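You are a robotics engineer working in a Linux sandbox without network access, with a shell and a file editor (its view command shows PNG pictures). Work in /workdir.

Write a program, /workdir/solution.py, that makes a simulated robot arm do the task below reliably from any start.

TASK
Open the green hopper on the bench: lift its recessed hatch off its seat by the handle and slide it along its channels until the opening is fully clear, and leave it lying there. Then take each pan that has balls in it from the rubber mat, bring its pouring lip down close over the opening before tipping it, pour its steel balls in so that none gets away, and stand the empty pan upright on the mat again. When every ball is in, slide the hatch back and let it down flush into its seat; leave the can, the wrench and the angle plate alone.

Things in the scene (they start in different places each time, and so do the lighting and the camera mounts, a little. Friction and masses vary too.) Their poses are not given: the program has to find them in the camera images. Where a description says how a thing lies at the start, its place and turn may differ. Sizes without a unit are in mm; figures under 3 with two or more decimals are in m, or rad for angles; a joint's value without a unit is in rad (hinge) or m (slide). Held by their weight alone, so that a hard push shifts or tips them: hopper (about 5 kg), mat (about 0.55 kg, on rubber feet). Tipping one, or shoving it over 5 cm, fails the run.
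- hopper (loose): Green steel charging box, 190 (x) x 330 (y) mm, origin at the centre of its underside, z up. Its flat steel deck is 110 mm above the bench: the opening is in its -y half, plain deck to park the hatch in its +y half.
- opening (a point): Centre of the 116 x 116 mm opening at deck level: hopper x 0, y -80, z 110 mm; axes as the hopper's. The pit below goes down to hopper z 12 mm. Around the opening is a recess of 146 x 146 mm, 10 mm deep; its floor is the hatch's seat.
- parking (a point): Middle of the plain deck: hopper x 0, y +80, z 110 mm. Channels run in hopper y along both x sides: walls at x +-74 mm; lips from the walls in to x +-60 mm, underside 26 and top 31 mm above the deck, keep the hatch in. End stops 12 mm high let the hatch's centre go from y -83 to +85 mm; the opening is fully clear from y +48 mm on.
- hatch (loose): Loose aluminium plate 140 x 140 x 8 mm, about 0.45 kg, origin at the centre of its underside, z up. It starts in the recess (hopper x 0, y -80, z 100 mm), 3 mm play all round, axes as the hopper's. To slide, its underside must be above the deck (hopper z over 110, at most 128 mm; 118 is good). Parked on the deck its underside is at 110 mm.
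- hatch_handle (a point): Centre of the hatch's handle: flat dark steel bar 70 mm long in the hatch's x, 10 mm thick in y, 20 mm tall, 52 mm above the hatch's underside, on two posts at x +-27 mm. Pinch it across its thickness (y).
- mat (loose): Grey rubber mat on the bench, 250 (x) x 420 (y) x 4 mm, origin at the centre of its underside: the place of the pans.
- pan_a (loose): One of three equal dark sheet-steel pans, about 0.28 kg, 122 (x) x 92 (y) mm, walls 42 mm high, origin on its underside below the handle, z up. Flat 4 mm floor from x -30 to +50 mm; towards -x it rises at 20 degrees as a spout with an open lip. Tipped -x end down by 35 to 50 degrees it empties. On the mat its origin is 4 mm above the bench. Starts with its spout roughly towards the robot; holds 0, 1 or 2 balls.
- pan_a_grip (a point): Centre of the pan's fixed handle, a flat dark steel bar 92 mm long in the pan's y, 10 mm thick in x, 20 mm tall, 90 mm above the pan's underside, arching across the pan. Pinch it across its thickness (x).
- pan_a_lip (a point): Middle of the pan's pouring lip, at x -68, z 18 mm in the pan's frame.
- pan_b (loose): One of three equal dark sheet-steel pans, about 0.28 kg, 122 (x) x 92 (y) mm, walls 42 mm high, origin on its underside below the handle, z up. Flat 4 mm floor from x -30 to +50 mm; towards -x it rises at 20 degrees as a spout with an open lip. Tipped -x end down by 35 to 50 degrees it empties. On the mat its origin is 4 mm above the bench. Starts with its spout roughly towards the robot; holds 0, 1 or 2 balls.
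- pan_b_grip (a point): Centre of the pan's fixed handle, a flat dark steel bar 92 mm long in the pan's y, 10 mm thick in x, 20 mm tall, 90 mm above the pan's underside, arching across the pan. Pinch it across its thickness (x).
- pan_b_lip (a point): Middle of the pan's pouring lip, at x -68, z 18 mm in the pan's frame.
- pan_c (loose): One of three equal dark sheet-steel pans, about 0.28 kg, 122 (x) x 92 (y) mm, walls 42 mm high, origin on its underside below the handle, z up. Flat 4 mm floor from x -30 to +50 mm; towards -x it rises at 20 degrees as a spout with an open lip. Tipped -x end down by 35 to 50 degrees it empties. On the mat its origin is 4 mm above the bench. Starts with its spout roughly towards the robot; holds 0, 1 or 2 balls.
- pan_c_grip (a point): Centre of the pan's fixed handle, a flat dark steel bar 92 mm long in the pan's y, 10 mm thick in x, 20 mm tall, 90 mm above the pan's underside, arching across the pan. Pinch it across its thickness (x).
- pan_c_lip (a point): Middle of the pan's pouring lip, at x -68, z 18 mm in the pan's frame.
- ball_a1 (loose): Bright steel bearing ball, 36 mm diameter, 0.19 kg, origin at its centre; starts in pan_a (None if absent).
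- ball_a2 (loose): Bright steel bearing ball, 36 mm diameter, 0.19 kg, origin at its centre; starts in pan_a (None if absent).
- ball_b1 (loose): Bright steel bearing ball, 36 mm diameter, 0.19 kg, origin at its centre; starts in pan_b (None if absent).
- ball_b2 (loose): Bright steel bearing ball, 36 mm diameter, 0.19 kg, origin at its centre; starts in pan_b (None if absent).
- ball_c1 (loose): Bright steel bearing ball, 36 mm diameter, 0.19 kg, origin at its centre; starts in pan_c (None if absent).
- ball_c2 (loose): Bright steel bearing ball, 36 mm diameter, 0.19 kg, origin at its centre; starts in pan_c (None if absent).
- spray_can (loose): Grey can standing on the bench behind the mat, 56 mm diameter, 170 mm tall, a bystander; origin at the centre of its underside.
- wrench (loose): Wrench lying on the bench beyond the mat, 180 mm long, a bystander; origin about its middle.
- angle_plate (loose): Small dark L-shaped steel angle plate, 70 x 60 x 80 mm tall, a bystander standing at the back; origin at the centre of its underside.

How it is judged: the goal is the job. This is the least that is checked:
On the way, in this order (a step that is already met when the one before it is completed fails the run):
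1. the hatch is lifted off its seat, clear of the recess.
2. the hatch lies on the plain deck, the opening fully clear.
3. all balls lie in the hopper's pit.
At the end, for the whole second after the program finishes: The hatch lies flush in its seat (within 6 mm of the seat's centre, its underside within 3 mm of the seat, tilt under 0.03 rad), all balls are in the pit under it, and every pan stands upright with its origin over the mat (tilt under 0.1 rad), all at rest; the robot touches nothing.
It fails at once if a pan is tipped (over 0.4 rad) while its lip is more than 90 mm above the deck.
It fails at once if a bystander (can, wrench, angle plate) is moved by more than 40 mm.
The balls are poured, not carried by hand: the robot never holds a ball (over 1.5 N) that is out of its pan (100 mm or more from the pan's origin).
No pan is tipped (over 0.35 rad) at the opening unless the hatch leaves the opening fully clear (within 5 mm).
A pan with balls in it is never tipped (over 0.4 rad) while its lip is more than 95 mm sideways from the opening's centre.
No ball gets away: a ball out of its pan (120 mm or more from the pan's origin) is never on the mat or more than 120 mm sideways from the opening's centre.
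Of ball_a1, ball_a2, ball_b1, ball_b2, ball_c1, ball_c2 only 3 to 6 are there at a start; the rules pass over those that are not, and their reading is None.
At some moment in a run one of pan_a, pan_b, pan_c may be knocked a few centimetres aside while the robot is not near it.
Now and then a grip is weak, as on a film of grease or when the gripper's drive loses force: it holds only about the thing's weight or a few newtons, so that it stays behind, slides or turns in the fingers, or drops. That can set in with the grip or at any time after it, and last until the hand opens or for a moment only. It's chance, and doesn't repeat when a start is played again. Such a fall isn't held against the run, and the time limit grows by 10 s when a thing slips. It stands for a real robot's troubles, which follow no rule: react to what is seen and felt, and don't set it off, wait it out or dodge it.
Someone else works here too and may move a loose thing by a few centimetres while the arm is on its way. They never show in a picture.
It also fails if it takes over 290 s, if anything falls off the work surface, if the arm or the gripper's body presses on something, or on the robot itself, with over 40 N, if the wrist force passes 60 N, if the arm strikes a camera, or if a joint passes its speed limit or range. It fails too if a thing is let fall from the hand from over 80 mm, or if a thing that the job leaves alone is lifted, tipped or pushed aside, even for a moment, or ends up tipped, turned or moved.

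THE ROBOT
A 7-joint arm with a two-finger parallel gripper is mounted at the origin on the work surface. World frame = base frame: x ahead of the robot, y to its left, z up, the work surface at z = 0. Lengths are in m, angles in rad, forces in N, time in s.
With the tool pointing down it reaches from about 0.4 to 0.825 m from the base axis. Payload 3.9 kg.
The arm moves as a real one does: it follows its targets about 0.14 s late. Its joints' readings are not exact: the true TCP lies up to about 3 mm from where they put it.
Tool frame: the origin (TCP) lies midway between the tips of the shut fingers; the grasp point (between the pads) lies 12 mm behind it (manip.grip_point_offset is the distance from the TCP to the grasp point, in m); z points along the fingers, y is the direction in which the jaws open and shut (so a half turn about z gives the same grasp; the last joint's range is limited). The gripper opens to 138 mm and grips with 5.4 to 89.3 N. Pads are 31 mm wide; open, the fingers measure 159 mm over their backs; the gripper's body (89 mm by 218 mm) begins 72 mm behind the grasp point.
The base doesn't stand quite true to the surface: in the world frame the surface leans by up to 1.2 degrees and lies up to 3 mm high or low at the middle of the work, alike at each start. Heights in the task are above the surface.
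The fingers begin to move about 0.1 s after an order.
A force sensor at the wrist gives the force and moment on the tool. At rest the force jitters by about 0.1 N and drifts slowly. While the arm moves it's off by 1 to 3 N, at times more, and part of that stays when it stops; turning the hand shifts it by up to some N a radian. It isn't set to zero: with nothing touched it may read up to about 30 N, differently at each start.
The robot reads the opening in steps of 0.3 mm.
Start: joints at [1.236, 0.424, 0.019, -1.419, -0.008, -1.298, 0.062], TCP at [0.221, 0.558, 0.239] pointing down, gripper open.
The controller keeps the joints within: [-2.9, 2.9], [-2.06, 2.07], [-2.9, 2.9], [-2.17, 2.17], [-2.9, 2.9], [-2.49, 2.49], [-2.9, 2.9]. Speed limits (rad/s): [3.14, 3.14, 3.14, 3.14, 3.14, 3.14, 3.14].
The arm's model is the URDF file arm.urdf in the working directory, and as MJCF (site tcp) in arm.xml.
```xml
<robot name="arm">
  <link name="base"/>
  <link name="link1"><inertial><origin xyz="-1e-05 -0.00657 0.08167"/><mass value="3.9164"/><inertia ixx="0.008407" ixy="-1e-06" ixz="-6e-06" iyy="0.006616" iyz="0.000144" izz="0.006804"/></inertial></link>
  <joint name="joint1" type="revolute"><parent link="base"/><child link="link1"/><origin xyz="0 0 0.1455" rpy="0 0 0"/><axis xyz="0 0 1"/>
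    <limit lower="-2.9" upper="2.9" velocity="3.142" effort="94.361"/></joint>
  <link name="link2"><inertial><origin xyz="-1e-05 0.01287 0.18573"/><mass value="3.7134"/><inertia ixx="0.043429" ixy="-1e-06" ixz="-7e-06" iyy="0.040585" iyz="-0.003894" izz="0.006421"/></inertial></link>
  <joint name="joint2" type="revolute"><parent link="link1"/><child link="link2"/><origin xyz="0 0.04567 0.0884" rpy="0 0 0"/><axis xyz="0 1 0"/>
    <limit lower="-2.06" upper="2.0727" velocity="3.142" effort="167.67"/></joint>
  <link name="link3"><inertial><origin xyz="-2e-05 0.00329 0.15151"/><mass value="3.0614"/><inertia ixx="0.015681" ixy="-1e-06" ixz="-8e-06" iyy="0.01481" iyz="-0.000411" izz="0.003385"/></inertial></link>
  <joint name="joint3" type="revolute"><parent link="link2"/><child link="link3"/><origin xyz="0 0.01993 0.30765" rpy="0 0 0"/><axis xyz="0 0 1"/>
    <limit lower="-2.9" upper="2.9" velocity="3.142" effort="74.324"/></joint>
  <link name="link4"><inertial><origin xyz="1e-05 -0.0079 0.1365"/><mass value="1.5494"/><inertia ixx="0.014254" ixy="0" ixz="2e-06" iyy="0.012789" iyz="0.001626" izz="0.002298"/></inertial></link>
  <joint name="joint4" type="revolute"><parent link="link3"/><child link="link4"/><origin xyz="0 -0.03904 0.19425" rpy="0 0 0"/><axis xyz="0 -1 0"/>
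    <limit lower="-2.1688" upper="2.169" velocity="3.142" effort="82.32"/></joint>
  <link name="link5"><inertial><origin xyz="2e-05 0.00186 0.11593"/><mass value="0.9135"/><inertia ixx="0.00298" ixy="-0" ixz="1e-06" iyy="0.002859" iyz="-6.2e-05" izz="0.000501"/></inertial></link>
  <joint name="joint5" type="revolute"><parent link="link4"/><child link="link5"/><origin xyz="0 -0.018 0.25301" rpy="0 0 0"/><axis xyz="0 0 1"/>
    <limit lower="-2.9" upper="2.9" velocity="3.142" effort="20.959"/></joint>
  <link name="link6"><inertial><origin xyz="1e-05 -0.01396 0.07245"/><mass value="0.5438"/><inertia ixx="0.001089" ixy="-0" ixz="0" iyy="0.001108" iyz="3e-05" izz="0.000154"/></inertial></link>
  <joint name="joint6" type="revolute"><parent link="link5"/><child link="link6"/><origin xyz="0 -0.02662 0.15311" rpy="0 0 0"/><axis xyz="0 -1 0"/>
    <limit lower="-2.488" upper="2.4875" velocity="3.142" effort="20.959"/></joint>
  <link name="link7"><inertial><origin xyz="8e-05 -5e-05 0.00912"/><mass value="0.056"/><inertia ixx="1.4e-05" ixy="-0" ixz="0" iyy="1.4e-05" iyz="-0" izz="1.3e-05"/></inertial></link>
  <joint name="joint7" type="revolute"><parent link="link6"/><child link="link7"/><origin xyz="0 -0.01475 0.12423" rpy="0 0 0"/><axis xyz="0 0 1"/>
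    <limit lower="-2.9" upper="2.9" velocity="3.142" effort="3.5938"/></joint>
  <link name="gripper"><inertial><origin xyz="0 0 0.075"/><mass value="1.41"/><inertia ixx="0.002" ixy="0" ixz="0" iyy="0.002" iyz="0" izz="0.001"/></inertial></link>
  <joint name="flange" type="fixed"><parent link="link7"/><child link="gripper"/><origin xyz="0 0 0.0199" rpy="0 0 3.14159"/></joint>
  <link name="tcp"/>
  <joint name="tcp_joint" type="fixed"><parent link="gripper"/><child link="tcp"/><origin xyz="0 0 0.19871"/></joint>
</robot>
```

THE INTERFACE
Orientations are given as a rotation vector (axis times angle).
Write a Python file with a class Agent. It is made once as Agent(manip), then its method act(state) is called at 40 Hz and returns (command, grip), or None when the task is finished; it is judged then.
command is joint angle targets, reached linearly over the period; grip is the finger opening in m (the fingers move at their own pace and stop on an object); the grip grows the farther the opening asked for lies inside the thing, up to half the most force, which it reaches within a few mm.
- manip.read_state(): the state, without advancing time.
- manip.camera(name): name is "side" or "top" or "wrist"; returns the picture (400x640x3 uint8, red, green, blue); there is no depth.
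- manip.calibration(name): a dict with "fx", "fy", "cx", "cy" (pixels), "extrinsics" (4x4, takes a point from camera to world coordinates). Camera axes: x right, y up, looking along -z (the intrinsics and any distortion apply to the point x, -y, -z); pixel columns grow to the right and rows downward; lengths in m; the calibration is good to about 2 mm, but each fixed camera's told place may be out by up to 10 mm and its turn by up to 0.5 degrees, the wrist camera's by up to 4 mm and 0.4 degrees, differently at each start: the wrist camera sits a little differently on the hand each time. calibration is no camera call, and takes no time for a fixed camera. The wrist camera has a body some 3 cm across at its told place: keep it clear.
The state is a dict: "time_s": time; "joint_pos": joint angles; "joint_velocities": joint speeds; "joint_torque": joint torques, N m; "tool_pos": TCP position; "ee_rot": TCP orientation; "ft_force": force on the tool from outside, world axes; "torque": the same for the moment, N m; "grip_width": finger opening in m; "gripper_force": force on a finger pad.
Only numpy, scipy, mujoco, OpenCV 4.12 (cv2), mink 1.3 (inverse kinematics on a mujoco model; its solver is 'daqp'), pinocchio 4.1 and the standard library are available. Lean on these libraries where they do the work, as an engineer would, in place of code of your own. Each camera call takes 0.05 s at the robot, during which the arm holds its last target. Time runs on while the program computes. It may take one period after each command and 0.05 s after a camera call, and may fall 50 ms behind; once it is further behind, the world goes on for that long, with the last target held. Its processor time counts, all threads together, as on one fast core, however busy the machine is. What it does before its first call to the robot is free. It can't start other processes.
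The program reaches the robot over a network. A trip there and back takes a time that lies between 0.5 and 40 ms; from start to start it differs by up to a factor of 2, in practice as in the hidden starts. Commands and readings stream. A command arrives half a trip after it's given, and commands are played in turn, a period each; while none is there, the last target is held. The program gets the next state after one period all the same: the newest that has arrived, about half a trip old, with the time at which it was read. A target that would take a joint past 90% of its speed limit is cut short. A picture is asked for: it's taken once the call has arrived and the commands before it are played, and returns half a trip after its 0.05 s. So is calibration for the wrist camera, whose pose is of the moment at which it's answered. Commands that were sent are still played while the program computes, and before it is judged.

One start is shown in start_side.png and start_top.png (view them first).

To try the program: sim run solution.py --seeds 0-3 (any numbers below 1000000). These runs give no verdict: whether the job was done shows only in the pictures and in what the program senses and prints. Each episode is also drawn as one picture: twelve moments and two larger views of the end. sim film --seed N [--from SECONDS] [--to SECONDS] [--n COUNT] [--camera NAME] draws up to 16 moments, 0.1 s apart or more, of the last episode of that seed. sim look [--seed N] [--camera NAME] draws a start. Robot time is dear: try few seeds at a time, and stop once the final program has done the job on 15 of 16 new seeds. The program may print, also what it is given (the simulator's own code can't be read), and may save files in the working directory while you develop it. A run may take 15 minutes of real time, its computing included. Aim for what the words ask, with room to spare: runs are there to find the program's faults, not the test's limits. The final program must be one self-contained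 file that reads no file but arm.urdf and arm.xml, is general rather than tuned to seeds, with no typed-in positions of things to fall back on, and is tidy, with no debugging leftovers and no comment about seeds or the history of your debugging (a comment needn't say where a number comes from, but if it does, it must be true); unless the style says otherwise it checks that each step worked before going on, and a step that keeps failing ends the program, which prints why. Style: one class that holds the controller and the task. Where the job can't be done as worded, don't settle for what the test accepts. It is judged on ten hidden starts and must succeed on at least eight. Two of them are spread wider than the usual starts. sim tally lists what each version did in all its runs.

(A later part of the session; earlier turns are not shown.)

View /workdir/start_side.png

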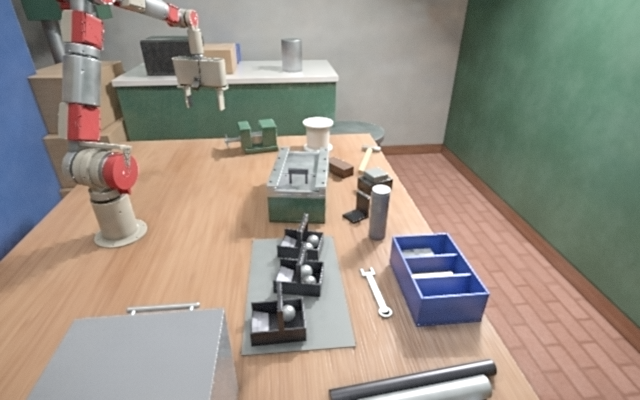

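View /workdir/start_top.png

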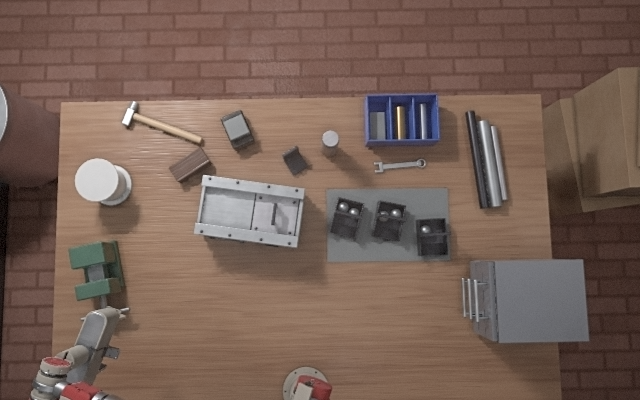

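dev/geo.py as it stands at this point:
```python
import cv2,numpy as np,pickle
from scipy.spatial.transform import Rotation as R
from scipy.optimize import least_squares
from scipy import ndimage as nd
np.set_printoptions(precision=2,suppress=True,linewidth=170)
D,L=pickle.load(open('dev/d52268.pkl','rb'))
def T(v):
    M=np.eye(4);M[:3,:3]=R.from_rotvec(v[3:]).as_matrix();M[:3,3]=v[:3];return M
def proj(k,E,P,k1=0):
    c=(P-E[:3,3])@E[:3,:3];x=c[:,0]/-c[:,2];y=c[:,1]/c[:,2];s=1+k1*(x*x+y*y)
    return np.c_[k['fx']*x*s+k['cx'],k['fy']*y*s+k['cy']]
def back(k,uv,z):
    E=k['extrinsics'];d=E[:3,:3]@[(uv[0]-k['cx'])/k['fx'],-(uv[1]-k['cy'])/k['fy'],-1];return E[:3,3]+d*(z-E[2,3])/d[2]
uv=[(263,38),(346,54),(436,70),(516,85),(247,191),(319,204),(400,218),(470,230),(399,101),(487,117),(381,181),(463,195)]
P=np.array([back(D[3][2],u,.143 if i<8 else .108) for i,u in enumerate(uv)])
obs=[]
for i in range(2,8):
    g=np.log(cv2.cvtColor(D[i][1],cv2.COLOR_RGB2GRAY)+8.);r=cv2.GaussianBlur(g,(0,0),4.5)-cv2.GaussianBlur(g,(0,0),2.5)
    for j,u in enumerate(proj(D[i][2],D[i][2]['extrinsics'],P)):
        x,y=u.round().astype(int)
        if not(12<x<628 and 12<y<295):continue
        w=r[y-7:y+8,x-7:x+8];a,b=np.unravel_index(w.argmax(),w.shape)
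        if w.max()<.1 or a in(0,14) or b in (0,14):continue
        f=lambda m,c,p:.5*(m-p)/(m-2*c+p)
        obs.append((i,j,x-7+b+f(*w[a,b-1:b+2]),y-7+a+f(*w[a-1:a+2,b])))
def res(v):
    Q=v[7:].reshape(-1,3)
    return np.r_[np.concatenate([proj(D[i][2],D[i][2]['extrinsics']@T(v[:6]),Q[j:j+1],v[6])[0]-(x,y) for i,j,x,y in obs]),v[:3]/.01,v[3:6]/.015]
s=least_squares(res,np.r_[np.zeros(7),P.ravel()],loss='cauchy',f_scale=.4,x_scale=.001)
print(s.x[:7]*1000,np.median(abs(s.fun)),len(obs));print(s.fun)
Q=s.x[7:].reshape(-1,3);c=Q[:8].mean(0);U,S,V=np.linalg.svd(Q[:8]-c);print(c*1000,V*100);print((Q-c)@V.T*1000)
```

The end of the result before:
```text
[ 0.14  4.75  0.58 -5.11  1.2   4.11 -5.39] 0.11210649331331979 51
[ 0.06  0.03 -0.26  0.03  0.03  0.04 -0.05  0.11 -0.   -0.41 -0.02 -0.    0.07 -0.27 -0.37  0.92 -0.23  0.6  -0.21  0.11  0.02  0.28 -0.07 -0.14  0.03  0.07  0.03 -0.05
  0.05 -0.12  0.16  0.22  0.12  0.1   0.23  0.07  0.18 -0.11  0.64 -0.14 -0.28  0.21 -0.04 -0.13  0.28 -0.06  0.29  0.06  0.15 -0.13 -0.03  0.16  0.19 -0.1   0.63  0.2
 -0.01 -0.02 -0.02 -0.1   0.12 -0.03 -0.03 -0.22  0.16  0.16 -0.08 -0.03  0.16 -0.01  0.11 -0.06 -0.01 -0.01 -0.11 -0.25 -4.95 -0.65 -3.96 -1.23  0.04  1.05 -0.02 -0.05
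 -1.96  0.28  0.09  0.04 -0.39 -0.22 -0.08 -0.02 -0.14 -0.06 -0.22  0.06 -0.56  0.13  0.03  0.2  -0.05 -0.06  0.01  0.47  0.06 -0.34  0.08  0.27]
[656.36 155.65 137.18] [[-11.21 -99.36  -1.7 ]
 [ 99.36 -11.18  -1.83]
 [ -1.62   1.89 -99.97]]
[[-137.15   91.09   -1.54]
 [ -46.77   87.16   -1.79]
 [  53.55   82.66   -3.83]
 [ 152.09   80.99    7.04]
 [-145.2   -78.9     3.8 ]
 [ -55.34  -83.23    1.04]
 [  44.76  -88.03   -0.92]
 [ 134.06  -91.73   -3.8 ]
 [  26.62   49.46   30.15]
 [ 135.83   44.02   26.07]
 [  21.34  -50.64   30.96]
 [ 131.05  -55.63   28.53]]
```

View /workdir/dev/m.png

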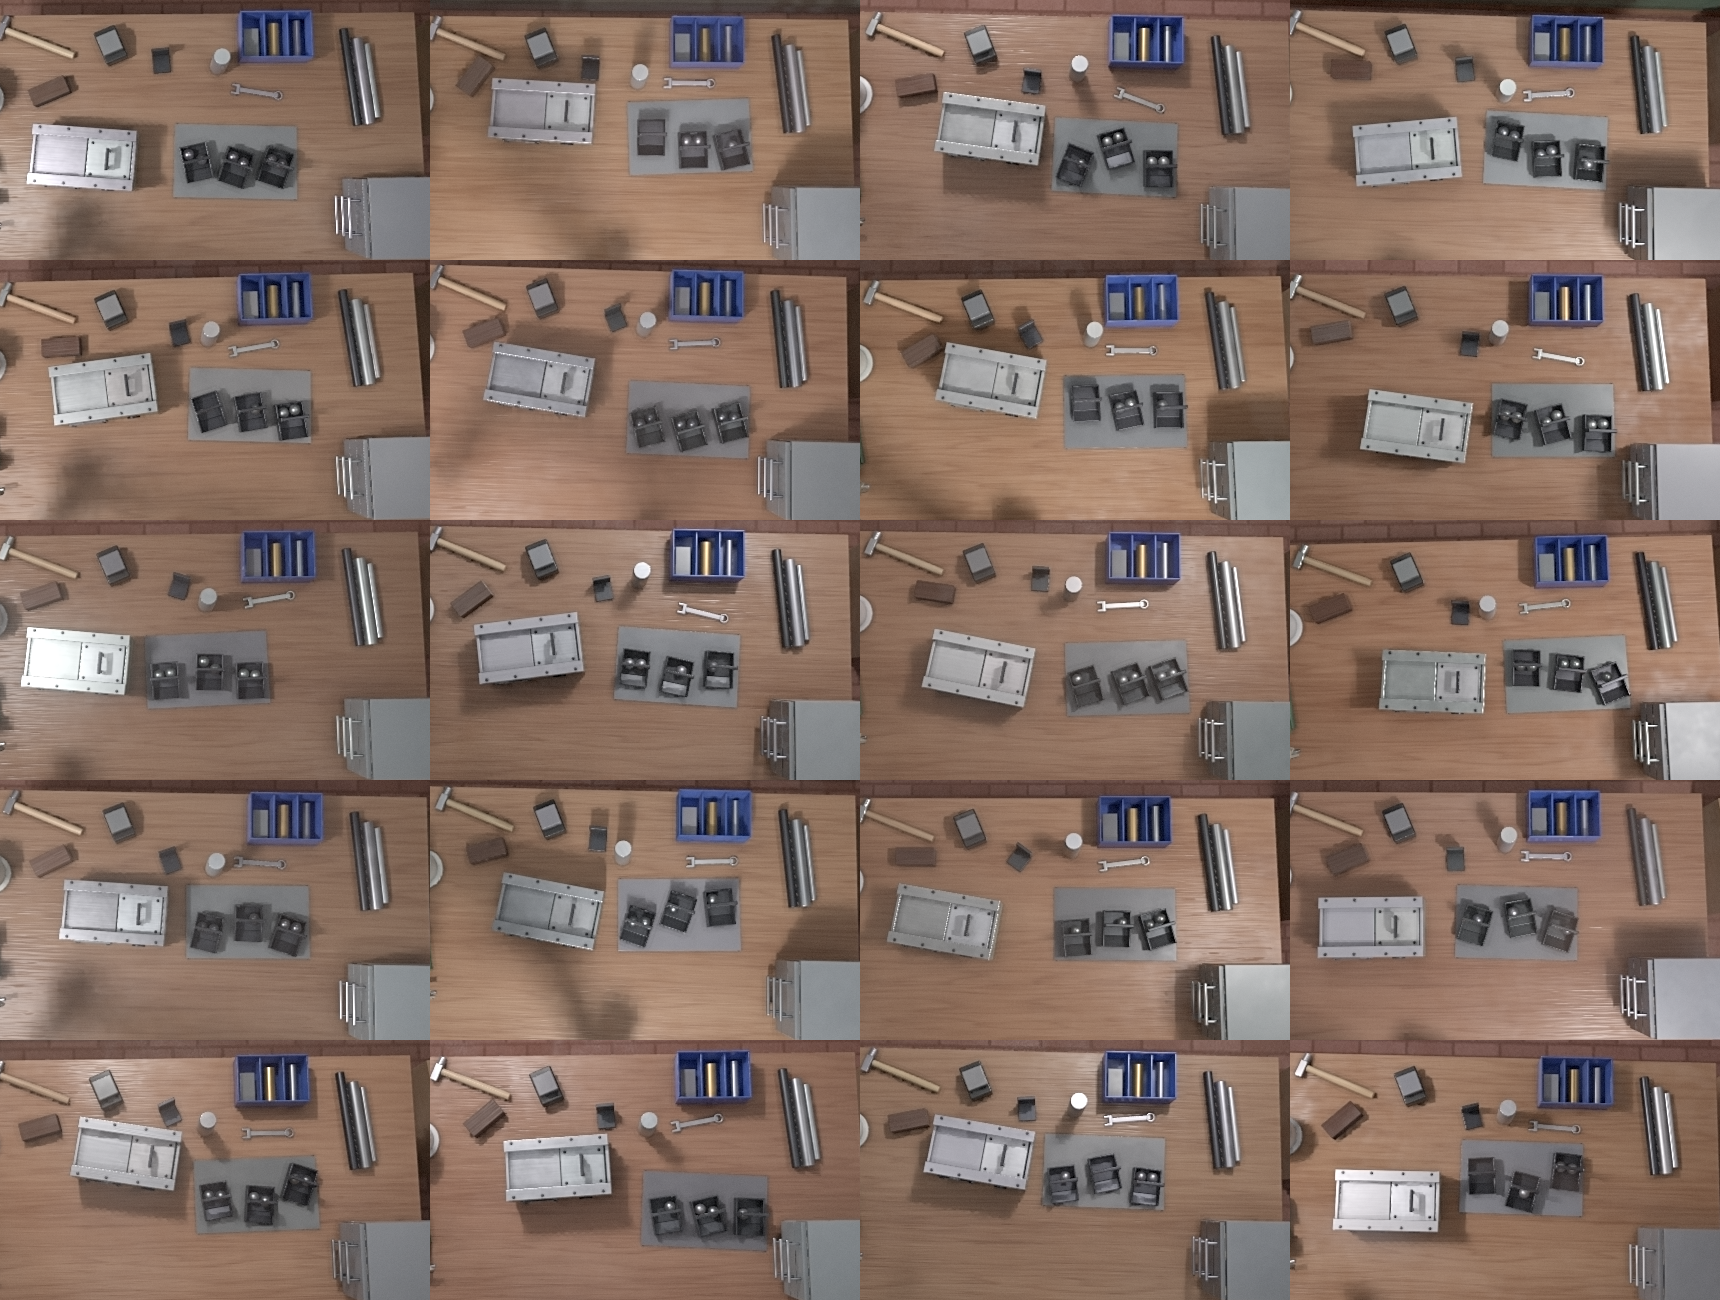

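```bash
cd /workdir; cat > solution.py <<'E'
"""Open the hopper, pour the balls from the pans into it, and shut it again.

The top camera finds things roughly and the wrist camera measures them: the hopper and the hatch
by their bolt heads, the pans by their outlines. The task is a generator that yields one command
per control period. Poses are 4x4 matrices in the world frame; units are m, rad, N and s.
"""
import itertools
from collections import deque
from types import SimpleNamespace

import cv2
import mink
import mujoco
import numpy as np
from scipy.ndimage import map_coordinates
from scipy.optimize import least_squares, minimize
from scipy.spatial import cKDTree
from scipy.spatial.transform import Rotation


def pose(x=0.0, y=0.0, z=0.0, rx=0.0, ry=0.0, rz=0.0):
    """Pose from a position and a rotation vector."""
    matrix = np.eye(4)
    matrix[:3, :3] = cv2.Rodrigues(np.array([rx, ry, rz], float))[0]
    matrix[:3, 3] = x, y, z
    return matrix


def apply(frame, points):
    return np.asarray(points) @ frame[:3, :3].T + frame[:3, 3]


def relative(frame, other):
    """Position and rotation vector of `other` in `frame`, as six numbers."""
    local = np.linalg.inv(frame) @ other
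    return np.r_[local[:3, 3], Rotation.from_matrix(local[:3, :3]).as_rotvec()]


def blend(start, end, share):
    return start @ pose(*(share * relative(start, end)))


def ease(share):
    """Minimum-jerk ramp from 0 to 1."""
    share = min(max(share, 0.0), 1.0)
    return share ** 3 * (10 - 15 * share + 6 * share ** 2)


def grid(*axes):
    return np.stack(np.meshgrid(*axes, indexing="ij"), -1).reshape(-1, len(axes)).astype(float)


PERIOD = 0.025
TRIES = 5
JAWS_WIDE, JAWS_READY = 0.138, 0.07
BAR_THICKNESS = 0.010
CLEAR_ROWS = 292  # below this row the wrist picture shows the gripper's body
TRAVEL_HEIGHT = 0.25

# Hopper and hatch, each in its own frame. A grasp is the TCP's pose in the thing's frame.
BOLTS = grid([-0.085, 0.085], [-0.14, -0.05, 0.05, 0.14], [0.1425])
SCREWS = grid([-0.05, 0.05], [-0.055, 0.055], [0.009])
DECK_Z, SLIDE_Z, OPENING_CLEAR_Y = 0.110, 0.119, 0.048
SEAT, PARKING = pose(0, -0.08, 0.100), pose(0, 0.08, DECK_Z)
HATCH_GRASP = pose(z=0.038, rx=np.pi)

# Pan, in its own frame: convex parts of eight corners each.
PAN_PARTS = np.array(
    [grid([-0.03, 0.05], [-0.046, 0.046], [0, 0.004]),
     grid([-0.068, -0.03], [-0.046, 0.046], [0, 0.004]) + np.repeat([[0, 0, 0.014], [0, 0, 0]], 4, 0),
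     grid([0.05, 0.054], [-0.046, 0.046], [0, 0.042]),
     grid([-0.005, 0.005], [-0.046, 0.046], [0.08, 0.1])]
    + [grid([-0.068, 0.054], [side * 0.042, side * 0.046], [0, 0.042]) for side in (-1, 1)]
    + [grid([-0.005, 0.005], [side * 0.042, side * 0.046], [0.042, 0.08]) for side in (-1, 1)])
PAN_EDGES = np.array([part[[i, i + bit]] for part in PAN_PARTS
                      for bit in (1, 2, 4) for i in range(8) if not i & bit])
PAN_RIM = np.array([[-0.068, -0.046, 0.042], [0.054, -0.046, 0.042],
                    [0.054, 0.046, 0.042], [-0.068, 0.046, 0.042]])
PAN_INNER_RIM = np.clip(PAN_RIM, [-1, -0.042, 0], [0.05, 0.042, 1])
PAN_LIP_EDGE = np.array([[-0.068, 0.042, 0.018], [-0.068, -0.042, 0.018]])
PAN_LIP = pose(-0.068, 0, 0.018)
PAN_GRASP = pose(z=0.076, rz=-np.pi / 2) @ pose(rx=np.pi)
PAN_SEEN = 0.35  # least outline score that counts as a pan
BALL_SEEN = 0.12  # least contrast that counts as a ball
MAT_HALF, MAT_THICKNESS = np.array([0.125, 0.21]), 0.004

# The pan pours along the channels, its spout towards the hopper's -y end.
POUR_READY = pose(0, -0.01, 0.158, rz=np.pi / 2)
POUR_ANGLE = np.radians(45)


class Agent:
    def __init__(self, manip):
        cv2.setNumThreads(1)
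        model = mujoco.MjModel.from_xml_path("arm.xml")
        self.arm = mink.Configuration(model)
        self.tcp_task = mink.FrameTask("tcp", "site", position_cost=1.0, orientation_cost=0.5)
        self.elbow_task = mink.PostureTask(model, cost=[0, 0, 0.01, 0, 0, 0, 0])
        self.elbow_task.set_target(np.zeros(model.nq))
        speeds = {model.joint(i).name: 2.4 for i in range(model.njnt)}
        self.limits = [mink.ConfigurationLimit(model, min_distance_from_limits=0.04),
                       mink.VelocityLimit(model, speeds)]

        self.manip = manip
        self.state = manip.read_state()
        self.arm.update(self.state["joint_pos"])
        self.goal = self.tcp()
        self.jaws = JAWS_WIDE
        self.forces = deque([self.state["ft_force"]], maxlen=8)
        self.force_zero = np.array(self.state["ft_force"])

        self.mount_error = {"top": np.eye(4), "wrist": np.eye(4)}
        self.bench = np.eye(4)
        self.hopper = self.hatch = self.mat = None
        self.pans = []
        self.steps = self.job()

    def act(self, state):
        self.state = state
        self.forces.append(state["ft_force"])
        try:
            return next(self.steps, None)
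        except RuntimeError as reason:
            self.say(f"giving up: {reason}")
            return None

    def say(self, text):
        print(f"{self.state['time_s']:6.1f} s  {text}")

    # ------------------------------------------------------------------ the task

    def job(self):
        yield from self.survey()
        for _ in range(TRIES):
            yield from self.shift_hatch(PARKING, "parked")
            for pan in self.pans:
                yield from self.empty_pan(pan)
            if (yield from self.inspect_pans()):
                break
        else:
            raise RuntimeError("the pans are not all empty and back on the mat")
        yield from self.shift_hatch(SEAT, "flush in its seat")
        self.say("done")

    def survey(self):
        """Find everything, and calibrate the cameras and the bench's plane on the hopper's bolts."""
        for _ in range(TRIES):
            yield from self.hold(0.3)
            top = self.take_view("top")
            found = self.match_dots(top, np.eye(4), BOLTS, reach=(1.0, 0.8), turn=1.2, least=6)
            if found:
                break
        else:
            raise RuntimeError("the top camera does not show the hopper")
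        self.hopper = found.pose
        sightings = [found]
        for x, y, turn in [(-0.07, 0.1, 0.7), (0, 0.03, -np.pi / 2), (0.04, -0.08, 0)]:
            yield from self.look_down_on(self.hopper @ pose(x, y, 0.29, rz=turn))
            found = self.match_dots(self.take_view("wrist"), self.hopper, BOLTS, (0.08, 0.08), 0.4, 5)
            if found:
                if np.linalg.norm(relative(self.hopper, found.pose)[:2]) > 0.015 and len(sightings) > 1:
                    self.say("the hopper has moved")
                    sightings = []
                self.hopper = found.pose
                sightings.append(found)
        if not any(seen.view.name == "wrist" for seen in sightings):
            raise RuntimeError("the wrist camera does not show the hopper")
        self.calibrate(sightings)
        self.hatch = self.hopper @ SEAT
        top.camera = top.camera @ self.mount_error["top"]
        places = self.find_pans(top)
        if len(places) < 3:
            raise RuntimeError(f"the top camera shows {len(places)} of the 3 pans")
        places.sort(key=lambda place: np.linalg.norm(relative(self.hopper, place)[:2]))
        self.pans = [SimpleNamespace(name=f"pan {i + 1}", pose=place, emptied=False)
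                     for i, place in enumerate(places)]
        self.mat = self.find_mat(top)

    def shift_hatch(self, place, wording):
        """Bring the hatch to `place` in the hopper's frame, until a look from above confirms it."""
        for tries_left in range(TRIES, -1, -1):
            along = relative(self.hopper, self.hatch)[1]
            yield from self.look_down_on(self.hopper @ pose(0, along, TRAVEL_HEIGHT))
            view = self.take_view("wrist")
            if not (self.see_hopper(view, least=5) and self.see_hatch(view, reach=0.17, least=3)):
                self.say("the hopper or the hatch is not in view")
                self.hatch = self.hopper @ blend(SEAT, PARKING, tries_left / TRIES)
                continue
            error = np.abs(relative(self.hopper @ place, self.hatch))
            if np.all(error[:3] < ([0.0045, 0.0045, 0.003] if place is SEAT else [0.008, 0.008, 0.005])):
                self.say(f"the hatch is {wording}")
                return
            if tries_left and (yield from self.grasp(self.hatch, self.track_hatch, HATCH_GRASP)):
                if not (yield from self.carry_hatch(place)):
                    self.say("the hatch slipped or caught")
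                yield from self.let_go()
        raise RuntimeError(f"the hatch is not {wording} after {TRIES} tries")

    def carry_hatch(self, place):
        """Lift the gripped hatch, slide it over `place` and let it down; False if that goes wrong."""
        def trouble():
            return not self.gripping() or self.pushing(18)

        x, _, z = relative(self.hopper, self.hatch)[:3]
        lying = self.hopper @ pose(x, relative(self.hopper, self.goal)[1], z)
        in_hand = np.linalg.inv(self.goal) @ lying
        lifted = self.raised(self.goal, SLIDE_Z - z)
        if not (yield from self.move(lifted, speed=0.03, stop=trouble, comply=True)):
            return False
        if (yield from self.weigh()) < 2.0:
            return False
        over = pose(0, place[1, 3], SLIDE_Z)
        for _ in range(3):
            target = self.hopper @ over @ np.linalg.inv(in_hand)
            if not (yield from self.move(target, speed=0.08, stop=trouble, comply=True)):
                return False
            if (yield from self.weigh()) < 2.0:
                return False
            self.hatch = self.tcp() @ in_hand
            if self.track_hatch() is None:
                break
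            in_hand = np.linalg.inv(self.goal) @ self.hatch
            x, y, _, _, _, turn = relative(self.hopper @ over, self.hatch)
            in_hand = np.linalg.inv(self.goal) @ self.hopper @ over @ pose(x, y, rz=turn)
            if max(abs(x), abs(y)) + 0.07 * abs(turn) < 0.0012:
                break
        yield from self.touch_down(SLIDE_Z - place[2, 3] + 0.005)
        return True

    def empty_pan(self, pan):
        """Work on a pan until it is seen standing empty on the mat."""
        for tries_left in range(TRIES, -1, -1):
            view = yield from self.visit_pan(pan)
            loaded = not pan.emptied and self.ball_contrast(view, pan.pose) > BALL_SEEN
            if not loaded and self.on_mat(pan.pose):
                self.say(f"{pan.name} stands empty on the mat")
                return
            if loaded and not self.opening_clear():
                yield from self.shift_hatch(PARKING, "parked")
            elif tries_left and (yield from self.grasp(pan.pose, lambda: self.track_pan(pan), PAN_GRASP)):
                yield from self.carry_pan(pan, loaded)
                yield from self.let_go()
        raise RuntimeError(f"{pan.name} is not empty and on the mat after {TRIES} tries")

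    def carry_pan(self, pan, loaded):
        """Lift the gripped pan, pour it out if it is loaded, and stand it on the mat."""
        def trouble():
            return not self.gripping() or self.pushing(22)

        in_hand = np.linalg.inv(PAN_GRASP) @ pose(y=-relative(pan.pose, self.goal)[1])
        hand = np.linalg.inv(in_hand)
        home = self.goal @ in_hand
        if not (yield from self.move(self.raised(self.goal, 0.015), speed=0.04, stop=trouble)):
            return
        weight = yield from self.weigh()
        if weight < 1.5:
            self.say(f"{pan.name} stayed behind")
            return
        height = POUR_READY[2, 3]
        if not (yield from self.move(self.at_height(home, height) @ hand, stop=trouble)):
            return
        if loaded:
            if not (yield from self.swing(self.hopper @ POUR_READY @ hand, (0, 0.7), trouble)):
                return
            yield from self.hold(0.3)
            view = self.take_view("wrist")
            if self.see_hopper(view, least=3):
                self.see_hatch(view, reach=0.06, least=2)
                if self.opening_clear():
                    yield from self.pour(hand, trouble)
                    left = yield from self.weigh()
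                    self.say(f"{pan.name} poured: {weight:.1f} N before, {left:.1f} N after")
        self.update_pans(self.take_view("top"), [other for other in self.pans if other is not pan])
        pan.pose = self.free_place(pan, home)
        if not (yield from self.swing(self.at_height(pan.pose, height) @ hand, (0.3, 1), trouble)):
            return
        if not (yield from self.move(self.raised(pan.pose @ hand, 0.008), speed=0.12, stop=trouble)):
            return
        yield from self.touch_down(0.02)

    def pour(self, hand, stop):
        """Lower the lip over the opening, tip the pan about it, and come back level."""
        def tipped(share):
            angle = share * POUR_ANGLE
            lip_height = DECK_Z + 0.04 - 0.02 * ease(angle / np.radians(35))
            lip = self.hopper @ pose(0, -0.066, lip_height, rz=np.pi / 2) @ pose(ry=-angle)
            return lip @ np.linalg.inv(PAN_LIP) @ hand

        if not (yield from self.move(tipped(0), speed=0.06, stop=stop)):
            return False
        yield from self.follow(lambda share: tipped(ease(share)), 3.0, stop)
        yield from self.hold(0.6)
        yield from self.follow(lambda share: tipped(1 - ease(share)), 1.6, stop)
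        yield from self.move(self.hopper @ POUR_READY @ hand, speed=0.1, stop=stop)
        return True

    def visit_pan(self, pan):
        """Bring the wrist camera over a pan, measure its pose and return the view."""
        for _ in range(TRIES):
            expected = pan.pose
            yield from self.look_down_on(self.raised(expected, 0.19) @ pose(-0.02, rz=-np.pi / 2))
            view = self.take_view("wrist")
            if self.see_pan(view, pan) and np.linalg.norm(relative(expected, pan.pose)[:2]) < 0.02:
                return view
        raise RuntimeError(f"{pan.name} is nowhere to be seen standing upright")

    def inspect_pans(self):
        """Whether all the pans still stand on the mat, seen from above with the arm out of the way."""
        yield from self.look_down_on(self.hopper @ pose(0, PARKING[1, 3], TRAVEL_HEIGHT))
        self.update_pans(self.take_view("top"), self.pans)
        return all(self.on_mat(pan.pose) for pan in self.pans)

    def opening_clear(self):
        return relative(self.hopper, self.hatch)[1] > OPENING_CLEAR_Y + 0.022

    def on_mat(self, place):
        return bool(np.all(np.abs(relative(self.mat, place)[:2]) < MAT_HALF - 0.02))

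    def free_place(self, pan, home):
        """The place on the mat nearest to `home` that leaves room around the pan."""
        x, y, _, _, _, turn = relative(self.mat, home)
        outline = self.sample_edges(np.stack([PAN_RIM, np.roll(PAN_RIM, -1, 0)], 1), 0.01)[0]
        others = np.vstack([apply(np.linalg.inv(self.mat) @ other.pose, np.vstack([outline, PAN_RIM]))
                            for other in self.pans if other is not pan])
        spots = grid(np.arange(-0.07, 0.071, 0.005), np.arange(-0.165, 0.166, 0.005), [0])
        options = []
        for angle in (turn, turn / 2, 0.0):
            local = (others - spots[:, None]) @ pose(rz=angle)[:3, :3]
            gap = np.maximum(PAN_RIM[0] - local, local - PAN_RIM[2])[..., :2].max(2).min(1)
            costs = (np.hypot(spots[:, 0] - x, spots[:, 1] - y) + 0.02 * abs(angle)
                     + 20 * np.maximum(0.018 - gap, 0))
            options.append((costs.min(), self.mat @ pose(*spots[costs.argmin()], rz=angle)))
        return min(options, key=lambda option: option[0])[1]

    # ------------------------------------------------------------------ hand skills

    def grasp(self, thing, track, hand):
        """Pinch the handle of the thing at pose `thing`; `track` measures that pose anew."""
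        self.jaws = JAWS_READY
        for _ in range(TRIES):
            for height, speed in [(0.045, 0.25), (0.0, 0.06)]:
                yield from self.tare()
                expected = thing
                arrived = yield from self.move(self.raised(thing @ hand, height), speed,
                                               stop=lambda: self.pushing(10))
                yield from self.hold(0.35)
                thing = track() if arrived else None
                if thing is None:
                    self.say("the handle is not where it was expected")
                    yield from self.let_go()
                    return False
                shift = relative(expected, thing)
                if np.linalg.norm(shift[:2]) + 0.05 * abs(shift[5]) > 0.008:
                    self.say("the handle has moved")
                    yield from self.move(self.raised(expected @ hand, 0.045))
                    break
            else:
                break
        else:
            return False
        yield from self.tare()
        for self.jaws in np.r_[np.linspace(JAWS_READY, 0.024, 12), np.linspace(0.024, 0, 24)]:
            yield from self.hold(PERIOD, comply=True)
        yield from self.hold(0.4, comply=True)
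        if self.gripping():
            return True
        self.say("the grip is not firm")
        yield from self.let_go()
        return False

    def touch_down(self, depth):
        """Lower slowly until what is in the hand rests on something; False if it never does."""
        start = self.goal
        return not (yield from self.follow(lambda share: self.raised(start, -depth * share),
                                           depth / 0.009, stop=lambda: self.force()[2] > 1.5))

    def let_go(self):
        for self.jaws in np.linspace(self.state["grip_width"], 0.05, 16):
            yield from self.hold(PERIOD)
        yield from self.hold(0.25)
        yield from self.move(self.raised(self.goal, 0.05), speed=0.15)

    def gripping(self):
        return abs(self.state["grip_width"] - BAR_THICKNESS) < 0.004

    def pushing(self, limit):
        return np.linalg.norm(self.force()) > limit

    def force(self, samples=3):
        return np.mean(list(self.forces)[-samples:], 0) - self.force_zero

    def tare(self):
        yield from self.hold(0.1)
        self.force_zero = np.mean(self.forces, 0)

    def weigh(self):
        yield from self.hold(0.4)
        return -self.force(samples=6)[2]

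    # ------------------------------------------------------------------ motion

    def tcp(self):
        return pose(*self.state["tool_pos"], *self.state["ee_rot"])

    def raised(self, frame, height):
        return pose(*(height * self.bench[:3, 2])) @ frame

    def at_height(self, frame, height):
        return self.raised(frame, height - relative(self.bench, frame)[2])

    def look_down_on(self, frame):
        """Put the TCP level with the frame's origin and the wrist camera over it, jaws wide."""
        camera = relative(self.tcp(), np.array(self.manip.calibration("wrist")["extrinsics"]))
        target = frame @ pose(rx=np.pi) @ pose(-camera[0], -camera[1])
        height = relative(self.bench, self.goal)[2]
        if np.linalg.norm(relative(self.goal, target)[:2]) > 0.2 and height < TRAVEL_HEIGHT - 0.01:
            yield from self.move(self.at_height(self.goal, TRAVEL_HEIGHT))
        self.jaws = JAWS_WIDE
        yield from self.move(target)
        yield from self.hold(0.4)

    def move(self, target, speed=0.4, stop=None, comply=False):
        start = self.goal
        distance, angle = np.linalg.norm(relative(start, target).reshape(2, 3), axis=1)
        duration = max(1.875 * distance / speed, 2.2 * np.sqrt(distance), 1.2 * angle, 0.3)
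        return (yield from self.follow(lambda share: blend(start, target, ease(share)),
                                       duration, stop, comply))

    def swing(self, target, turning, stop):
        """Carry gently enough for balls to stay in; the turn takes the span `turning` of the time."""
        start, step = self.goal, relative(self.goal, target)

        def path(share):
            turned = ease((share - turning[0]) / (turning[1] - turning[0]))
            return start @ pose(*(ease(share) * step[:3]), *(turned * step[3:]))

        duration = max(3.8 * np.sqrt(np.linalg.norm(step[:3])), 1.7 * np.linalg.norm(step[3:]), 0.3)
        return (yield from self.follow(path, duration, stop))

    def hold(self, duration, comply=False):
        start = self.goal
        yield from self.follow(lambda share: start, duration, comply=comply)

    def follow(self, path, duration, stop=None, comply=False):
        """Lead the TCP along path(0..1); False if `stop` ended it. `comply` yields to side forces."""
        count = max(round(duration / PERIOD), 1)
        give = np.zeros(2)
        for i in range(1, count + 1):
            if stop and stop():
                self.goal = self.tcp()
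                return False
            if comply:
                side = self.force()[:2]
                give += 0.00025 * PERIOD * (side - np.clip(side, -2.5, 2.5))
            self.goal = pose(*give) @ path(i / count)
            self.tcp_task.set_target(mink.SE3.from_matrix(self.goal))
            velocity = mink.solve_ik(self.arm, [self.tcp_task, self.elbow_task], PERIOD, "daqp",
                                     damping=1e-5, limits=self.limits)
            self.arm.integrate_inplace(velocity, PERIOD)
            yield self.arm.q, float(self.jaws)
        return True

    # ------------------------------------------------------------------ cameras

    def take_view(self, name):
        """A picture with its camera's pose and a mask of the pixels that the hand leaves clear."""
        picture = self.manip.camera(name)
        told = self.manip.calibration(name)
        view = SimpleNamespace(
            name=name, picture=picture, clear=np.ones(picture.shape[:2], np.uint8),
            shade=np.log(cv2.cvtColor(picture, cv2.COLOR_RGB2GRAY).astype(np.float32) + 10),
            lens=np.array([[told["fx"], 0, -told["cx"]], [0, -told["fy"], -told["cy"]], [0, 0, -1]]),
            camera=np.array(told["extrinsics"]) @ self.mount_error[name])
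        if name == "wrist":
            view.clear[CLEAR_ROWS:] = 0
            pad = self.state["grip_width"] / 2
            finger = np.vstack([grid([-0.019, 0.019], [pad - 0.003, pad + 0.01], [0.003]),
                                grid([-0.019, 0.021], [pad - 0.003, pad + 0.016], [-0.08])])
            for side in (-1, 1):
                self.fill_hull(view.clear, self.project(view, self.tcp(), finger * [1, side, 1]), 0)
        return view

    @staticmethod
    def project(view, frame, points):
        rays = apply(np.linalg.inv(view.camera) @ frame, points) @ view.lens.T
        return rays[..., :2] / rays[..., 2:]

    @staticmethod
    def fill_hull(image, pixels, value):
        cv2.fillConvexPoly(image, cv2.convexHull(np.round(pixels * 16).astype(np.int32)), value, shift=4)

    @staticmethod
    def read(image, pixels, order=1):
        return map_coordinates(image, [pixels[..., 1], pixels[..., 0]], order=order)

    @staticmethod
    def flatten(view, image, frame, half, step):
        """`image` resampled on the frame's xy plane within +-half; columns run along x."""
        cells = np.array([[step, 0, -half[0]], [0, step, -half[1]], [0, 0, 0], [0, 0, 1]])
        homography = view.lens @ (np.linalg.inv(view.camera) @ frame)[:3] @ cells
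        size = tuple(round(2 * length / step) + 1 for length in half)
        return cv2.warpPerspective(image, homography, size, flags=cv2.INTER_LINEAR | cv2.WARP_INVERSE_MAP)

    @staticmethod
    def greyness(view):
        """1 where the picture is colourless, 0 where it is coloured as the wooden bench is."""
        saturation = cv2.cvtColor(cv2.blur(view.picture, (3, 3)), cv2.COLOR_RGB2HSV)[..., 1]
        return np.clip((75 - saturation.astype(np.float32)) / 40, 0, 1)

    # ------------------------------------------------------------------ seeing the hopper and hatch

    def find_dots(self, view, plane, half):
        """Dark dots of a bolt head's size on bare metal, as x + iy in the frame `plane`."""
        step, sigma = (0.001 if view.name == "wrist" else 0.002), 0.0033
        smooth = cv2.GaussianBlur(self.flatten(view, view.shade, plane, half, step), (0, 0), sigma / step)
        xx, xy, yy = (cv2.Sobel(smooth, -1, 2 - n, n, scale=(sigma / step) ** 2 / 4) for n in range(3))
        roundness = (xx + yy) / 2 - np.hypot((xx - yy) / 2, xy)
        usable = cv2.erode(view.clear, np.ones((7, 7)), borderValue=0) * self.greyness(view)
        peaks = ((roundness == cv2.dilate(roundness, np.ones((7, 7)))) & (roundness > 0.04)
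                 & (self.flatten(view, usable, plane, half, step) > 0.3))
        rows, columns = np.array(np.nonzero(peaks[1:-1, 1:-1])) + 1

        def vertex(down, right):
            before, after = roundness[rows - down, columns - right], roundness[rows + down, columns + right]
            return (after - before) / (4 * roundness[rows, columns] - 2 * (before + after) + 1e-9)

        dots = ((columns + vertex(0, 1)) * step - half[0]) + 1j * ((rows + vertex(1, 0)) * step - half[1])
        return dots, roundness[rows, columns]

    def match_dots(self, view, guess, pattern, reach, turn, least):
        """Find at least `least` dots of a flat pattern within `reach` and `turn` of pose `guess`."""
        height = pattern[0, 2]
        dots, strength = self.find_dots(view, guess @ pose(z=height), pattern[:, :2].max(0) + reach + 0.02)
        if len(dots) < least:
            return None
        model = pattern[:, 0] + 1j * pattern[:, 1]
        tree, best = cKDTree(np.c_[dots.real, dots.imag]), None
        for a, b in itertools.combinations(model, 2):
            ratios = (dots[None] - dots[:, None]) / (b - a)
            for i, j in np.argwhere((np.abs(np.abs(ratios) - 1) < 0.05) & (np.abs(np.angle(ratios)) < turn)):
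                centre = dots[i] - ratios[i, j] * a
                if abs(centre.real) > reach[0] or abs(centre.imag) > reach[1]:
                    continue
                placed = centre + ratios[i, j] * model
                misses, nearest = tree.query(np.c_[placed.real, placed.imag])
                hits = misses < 0.004
                score = np.sum((1 + strength[nearest] - 100 * misses)[hits]) - 2 * abs(centre)
                if hits.sum() >= least and (best is None or score > best[0]):
                    best = score, pattern[hits], dots[nearest[hits]], centre, np.angle(ratios[i, j])
        if best is None:
            return None
        _, points, seen, centre, angle = best
        pixels = self.project(view, guess, np.c_[seen.real, seen.imag, np.full(len(seen), height)])
        return SimpleNamespace(view=view, points=points, pixels=pixels,
                               pose=guess @ pose(centre.real, centre.imag, rz=angle))

    def fit_dots(self, seen, height_play=1e-5, pitch_play=1e-5):
        """The pose that best explains matched dots; height and pitch get the play that is given."""
        play = np.array([0.05, 0.05, height_play, pitch_play, 1e-5, 0.5])

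        def errors(step):
            pixels = self.project(seen.view, seen.pose @ pose(*(step * play)), seen.points)
            return np.r_[(pixels - seen.pixels).ravel() / 0.3, step]

        return seen.pose @ pose(*(least_squares(errors, np.zeros(6), loss="soft_l1").x * play))

    def calibrate(self, sightings):
        """Fit the hopper's pose and both cameras' mounting errors to all sightings of the bolts."""
        play = np.repeat([[0.03, 0.05], [0.003, 0.004], [0.006, 0.005]], 3, axis=1)

        def unpack(step):
            hopper, wrist, top = (pose(*row) for row in step.reshape(3, 6) * play)
            return self.hopper @ hopper, {"wrist": wrist, "top": top}

        def errors(step):
            hopper, mounts = unpack(step)
            misses = [step]
            for seen in sightings:
                view = SimpleNamespace(lens=seen.view.lens, camera=seen.view.camera @ mounts[seen.view.name])
                misses.append((self.project(view, hopper, seen.points) - seen.pixels).ravel() / 0.3)
            return np.concatenate(misses)

        self.hopper, self.mount_error = unpack(least_squares(errors, np.zeros(18), loss="soft_l1").x)
        x, y, _, _, _, turn = relative(self.hopper, np.eye(4))
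        self.bench = self.hopper @ pose(x, y, rz=turn)

    def see_hopper(self, view, least):
        seen = self.match_dots(view, self.hopper, BOLTS, (0.07, 0.07), 0.4, least)
        if seen:
            hopper = self.fit_dots(seen)
            self.hatch = hopper @ np.linalg.inv(self.hopper) @ self.hatch
            self.hopper = hopper
        return bool(seen)

    def see_hatch(self, view, reach, least):
        """Measure the hatch; its height and pitch only if three screws or more are asked for."""
        _, y, z = relative(self.hopper, self.hatch)[:3]
        if least > 2:
            guess, play = self.hopper @ pose(0, y, (SEAT[2, 3] + DECK_Z) / 2), (0.02, 0.05)
        else:
            guess, play = self.hatch, ()
        seen = self.match_dots(view, guess, SCREWS, (0.01, reach), 0.1, least)
        if seen:
            self.hatch = self.fit_dots(seen, *play)
        return bool(seen)

    def track_hatch(self):
        view = self.take_view("wrist")
        self.see_hopper(view, least=3)
        if not self.see_hatch(view, reach=0.06, least=2):
            return None
        x, y, z = apply(np.linalg.inv(self.hopper) @ self.hatch, [0, 0, 0.052])
        return self.hopper @ pose(x, y, z - 0.052)

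    # ------------------------------------------------------------------ seeing the pans and the mat

    @staticmethod
    def sample_edges(edges, spacing):
        """Points along line segments, and for each a point a little further on."""
        points, ahead = [], []
        for start, end in edges:
            length = np.linalg.norm(end - start)
            count = round(length / spacing)
            points.append(start + np.outer((np.arange(count) + 0.5) / max(count, 1), end - start))
            ahead.append(points[-1] + (end - start) * 0.001 / length)
        return np.vstack(points), np.vstack(ahead)

    def edge_normals(self, view, place, edges, spacing):
        """Edge points and their normals in the picture, outward for edges that run anticlockwise."""
        points, ahead = self.sample_edges(edges, spacing)
        along = self.project(view, place, ahead) - self.project(view, place, points)
        return points, along[:, ::-1] * [-1, 1] / (np.linalg.norm(along, axis=1, keepdims=True) + 1e-9)

    def pan_outline(self, view, place):
        """Points of a pan's silhouette and inner rim, with normals that lead from dark to light."""
        silhouette = np.zeros_like(view.clear)
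        for part in self.project(view, place, PAN_PARTS):
            self.fill_hull(silhouette, part, 1)
        points, normals = self.edge_normals(view, place, PAN_EDGES, 0.004)
        pixels = self.project(view, place, points)
        side = (self.read(silhouette, pixels - 1.3 * normals, 0).astype(int)
                - self.read(silhouette, pixels + 1.3 * normals, 0))
        rim, rim_normals = self.edge_normals(view, place, zip(PAN_INNER_RIM, PAN_INNER_RIM[1:]), 0.004)
        return (np.vstack([points[side != 0], rim]),
                np.vstack([(normals * side[:, None])[side != 0], rim_normals]))

    @staticmethod
    def slopes(view, blur):
        """The brightness gradient's two parts, squashed so that any clear edge has about length 1."""
        smooth = cv2.GaussianBlur(view.shade, (0, 0), blur)
        parts = [cv2.Sobel(smooth, -1, 1 - n, n, scale=blur / 8) for n in range(2)]
        scale = view.clear / (cv2.magnitude(*parts) + 0.05)
        return [part * scale for part in parts]

    def edge_score(self, slopes, pixels, normals):
        return sum(self.read(slopes[n], pixels) * normals[:, n] for n in range(2)).mean(-1)

    def search_pans(self, view, frame, spots, turns, count):
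        """The `count` best distinct pan poses with their scores, from spots and turns in `frame`."""
        slopes = self.slopes(view, 2.5 if view.name == "wrist" else 1.0)
        middle = frame @ pose(*spots.mean(0))
        edges = [*zip(PAN_RIM, PAN_RIM[1:]), PAN_LIP_EDGE]
        scores = []
        for turn in turns:
            points, normals = self.edge_normals(view, middle @ pose(rz=turn), edges, 0.012)
            pixels = self.project(view, frame, spots[:, None] + apply(pose(rz=turn), points))
            scores.append(self.edge_score(slopes, pixels, normals))
        scores, found = np.array(scores), []
        for _ in range(count):
            turn, spot = np.unravel_index(scores.argmax(), scores.shape)
            found.append(self.fit_pan(view, frame @ pose(*spots[spot], rz=turns[turn])))
            scores[:, np.linalg.norm(spots - spots[spot], axis=1) < 0.025] = -1
        return sorted(found, key=lambda fit: -fit[1])

    def fit_pan(self, view, place, axes=(0, 1, 5)):
        """Refine a pan's pose along the given axes of its own frame; returns the pose and its score."""
        units = np.diag([0.001] * 3 + [0.02] * 3)[list(axes)]
        for blur in (2.0, 1.0) if view.name == "wrist" else (0.7,):
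            slopes = self.slopes(view, blur)
            points, normals = self.pan_outline(view, place)

            def cost(step):
                pixels = self.project(view, place @ pose(*(step @ units)), points)
                return -self.edge_score(slopes, pixels, normals)

            simplex = np.vstack([np.zeros(len(axes)), 2 * np.eye(len(axes))])
            best = minimize(cost, simplex[0], method="Nelder-Mead",
                            options={"initial_simplex": simplex, "xatol": 0.1, "fatol": 1e-3})
            place = place @ pose(*(best.x @ units))
        in_sight = self.read(view.clear, self.project(view, place, points), 0).mean()
        return place, -best.fun / max(in_sight, 0.5)

    def find_pans(self, view):
        """Poses of up to three pans that stand within the arm's reach, spouts towards the robot."""
        level = self.bench @ pose(z=MAT_THICKNESS)
        spots = grid(np.arange(0.2, 0.9, 0.006), np.arange(-0.8, 0.8, 0.006), [0])
        pixels = self.project(view, level, spots + [0, 0, 0.02])
        darkness = cv2.blur(view.shade, (91, 91)) - cv2.blur(view.shade, (21, 21))
        likely = ((self.read(darkness, pixels) > 0.1) & (np.linalg.norm(spots, axis=1) < 0.9)
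                  & (self.read(cv2.blur(self.greyness(view), (25, 25)), pixels) > 0.8))
        places = []
        if likely.any():
            for place, score in self.search_pans(view, level, spots[likely], np.arange(-1, 1.01, 0.1), 10):
                if score > PAN_SEEN * 0.7 and self.apart(place, places):
                    places.append(place)
        return places[:3]

    @staticmethod
    def apart(place, others):
        return all(np.linalg.norm(relative(place, other)[:2]) > 0.08 for other in others)

    def update_pans(self, view, pans):
        """Follow the pans that the top camera shows to have been moved."""
        for place in self.find_pans(view):
            distance, nearest = min(((np.linalg.norm(relative(pan.pose, place)[:2]), pan) for pan in pans),
                                    key=lambda pair: pair[0])
            if 0.008 < distance < 0.08:
                self.say(f"{nearest.name} has moved by {1000 * distance:.0f} mm")
                nearest.pose = place

    def see_pan(self, view, pan):
        span = np.arange(-0.06, 0.061, 0.005)
        others = [other.pose for other in self.pans if other is not pan]
        for place, score in self.search_pans(view, pan.pose, grid(span, span, [0]), np.arange(-0.6, 0.61, 0.1), 2):
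            if score > PAN_SEEN:
                pan.pose = place
                return True
        return False

    def track_pan(self, pan):
        return pan.pose if self.see_pan(self.take_view("wrist"), pan) else None

    def ball_contrast(self, view, place):
        """How much the brightest ball-sized patch in a pan stands out from what surrounds it."""
        shade = self.flatten(view, view.shade, place @ pose(0.005, 0, 0.022), (0.045, 0.04), 0.001)
        contrast = cv2.GaussianBlur(shade, (0, 0), 7) - cv2.GaussianBlur(shade, (0, 0), 20)
        return float(contrast[12:-12, 8:-12].max())

    def find_mat(self, view):
        """Pose of the mat's top: the grey rectangle of its size around the pans."""
        step, half, border = 0.002, MAT_HALF + 0.15, 8
        template = np.pad(np.ones(np.round(2 * MAT_HALF[::-1] / step).astype(int) + 1, np.float32),
                          border, constant_values=-1)
        middle = self.bench @ pose(*np.mean([relative(self.bench, pan.pose)[:3] for pan in self.pans], 0))
        grey, options = self.greyness(view) - 0.5, []
        for turn in np.arange(-0.5, 0.51, 0.02):
            frame = middle @ pose(rz=turn)
            scores = cv2.matchTemplate(self.flatten(view, grey, frame, half, step), template, cv2.TM_CCORR)
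            _, score, _, corner = cv2.minMaxLoc(scores)
            options.append((score, frame @ pose(*((np.array(corner) + border) * step - half + MAT_HALF))))
        return max(options, key=lambda option: option[0])[1]
E
cat > dev/off.py <<'E'
import sys,pickle,time; sys.path.insert(0,'.')
from solution import *
np.set_printoptions(precision=4,suppress=True,linewidth=170)
class M:
    def read_state(s): return s.d[3]
    def camera(s,n): return s.d[1]
    def calibration(s,n): return s.d[2]
D,L=pickle.load(open('dev/d52268.pkl','rb'))
m=M();m.d=D[0];A=Agent(m)
def V(d): m.d=d;A.state=d[3];return A.take_view(d[0])
def draw(im,px,c,k=2):
    for p in px: cv2.circle(im,tuple(((p+.5)*k-.5).round().astype(int)),1,c,-1)
def big(v,k=2): return cv2.resize((v.picture[...,::-1]*(.6+.4*v.clear[...,None])).astype(np.uint8),None,fx=k,fy=k,interpolation=cv2.INTER_CUBIC)
def mont(I,n,f='dev/m.png'):
    I=I+[I[0]*0]*(-len(I)%n);cv2.imwrite(f,np.vstack([np.hstack(I[i:i+n]) for i in range(0,len(I),n)]))
E
cat > dev/t1.py <<'E'
from off import *
I=[]
sp=A.search_pans
def f(*a):
    r=sp(*a);P=[];S=[]
    for p,s in r:
        if A.apart(p,P):P.append(p);S.append(s)
    print(np.array(S),end=' ');return r
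A.search_pans=f
for i in [1,2,3,4]+list(range(7,27)):
    v=V(('top',cv2.imread(f'pics/look_{i}.png')[...,::-1].copy(),D[0][2],D[0][3]));t=time.time()
    h=A.match_dots(v,np.eye(4),BOLTS,(1,.8),1.2,6);t1=time.time();P=A.find_pans(v);t2=time.time()
    A.pans=[SimpleNamespace(pose=p) for p in P];mat=A.find_mat(v)
    print(i,h and len(h.points),len(P),np.diff([t,t1,t2,time.time()]))
    im=big(v)
    if h: draw(im,h.pixels,(0,0,255))
    for p in P: draw(im,A.project(v,p,A.pan_outline(v,p)[0][::3]),(0,255,0))
    cv2.polylines(im,[(A.project(v,mat,grid([-.125,.125],[-.21,.21],[0])[[0,1,3,2]])*2).astype(int)],True,(255,0,0))
    I.append(cv2.resize(im[260:620,280:980],None,fx=.7,fy=.7))
mont(I,4)
S=[A.match_dots(V(D[0]),np.eye(4),BOLTS,(1,.8),1.2,6)];A.hopper=S[0].pose
for d in D[3:7]: S.append(A.match_dots(V(d),A.hopper,BOLTS,(.08,.08),.4,5));print(len(S[-1].points),relative(np.eye(4),S[-1].pose))
A.calibrate(S);print(relative(np.eye(4),A.hopper),relative(np.eye(4),A.bench),[relative(np.eye(4),e) for e in A.mount_error.values()])
A.hatch=A.hopper@SEAT
for d in D[3:7]: v=V(d);print(A.see_hopper(v,5),A.see_hatch(v,.17,3),relative(A.hopper,A.hatch))
P=A.find_pans(V(D[0]));P.sort(key=lambda p:-p[1,3]);I=[]
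for i,k in [(7,0),(7,1),(7,2),(8,0),(8,1),(9,0),(10,0),(10,1),(11,1),(11,2)]:
    v=V(D[i]);pan=SimpleNamespace(pose=P[k]);t=time.time();print(k,A.see_pan(v,pan),relative(P[k],pan.pose),A.ball_contrast(v,pan.pose),time.time()-t)
    im=big(v,3);draw(im,A.project(v,pan.pose,A.pan_outline(v,pan.pose)[0]),(0,255,0),3);c=A.project(v,pan.pose,[0,0,.04])*3
    I.append(cv2.getRectSubPix(im,(480,480),tuple(c)))
mont(I,4,'dev/m1.png')
def ray(k,u):E=k['extrinsics'];return E[:3,3],E[:3,:3]@[(u[0]-k['cx'])/k['fx'],-(u[1]-k['cy'])/k['fy'],-1]
(a,b),(c,d)=ray(D[0][2],(495,265)),ray(D[1][2],(223,320));t=np.linalg.lstsq(np.c_[b,-d],c-a)[0];print('cab',a+b*t[0],c+d*t[1])
E
python3 dev/t1.py
```

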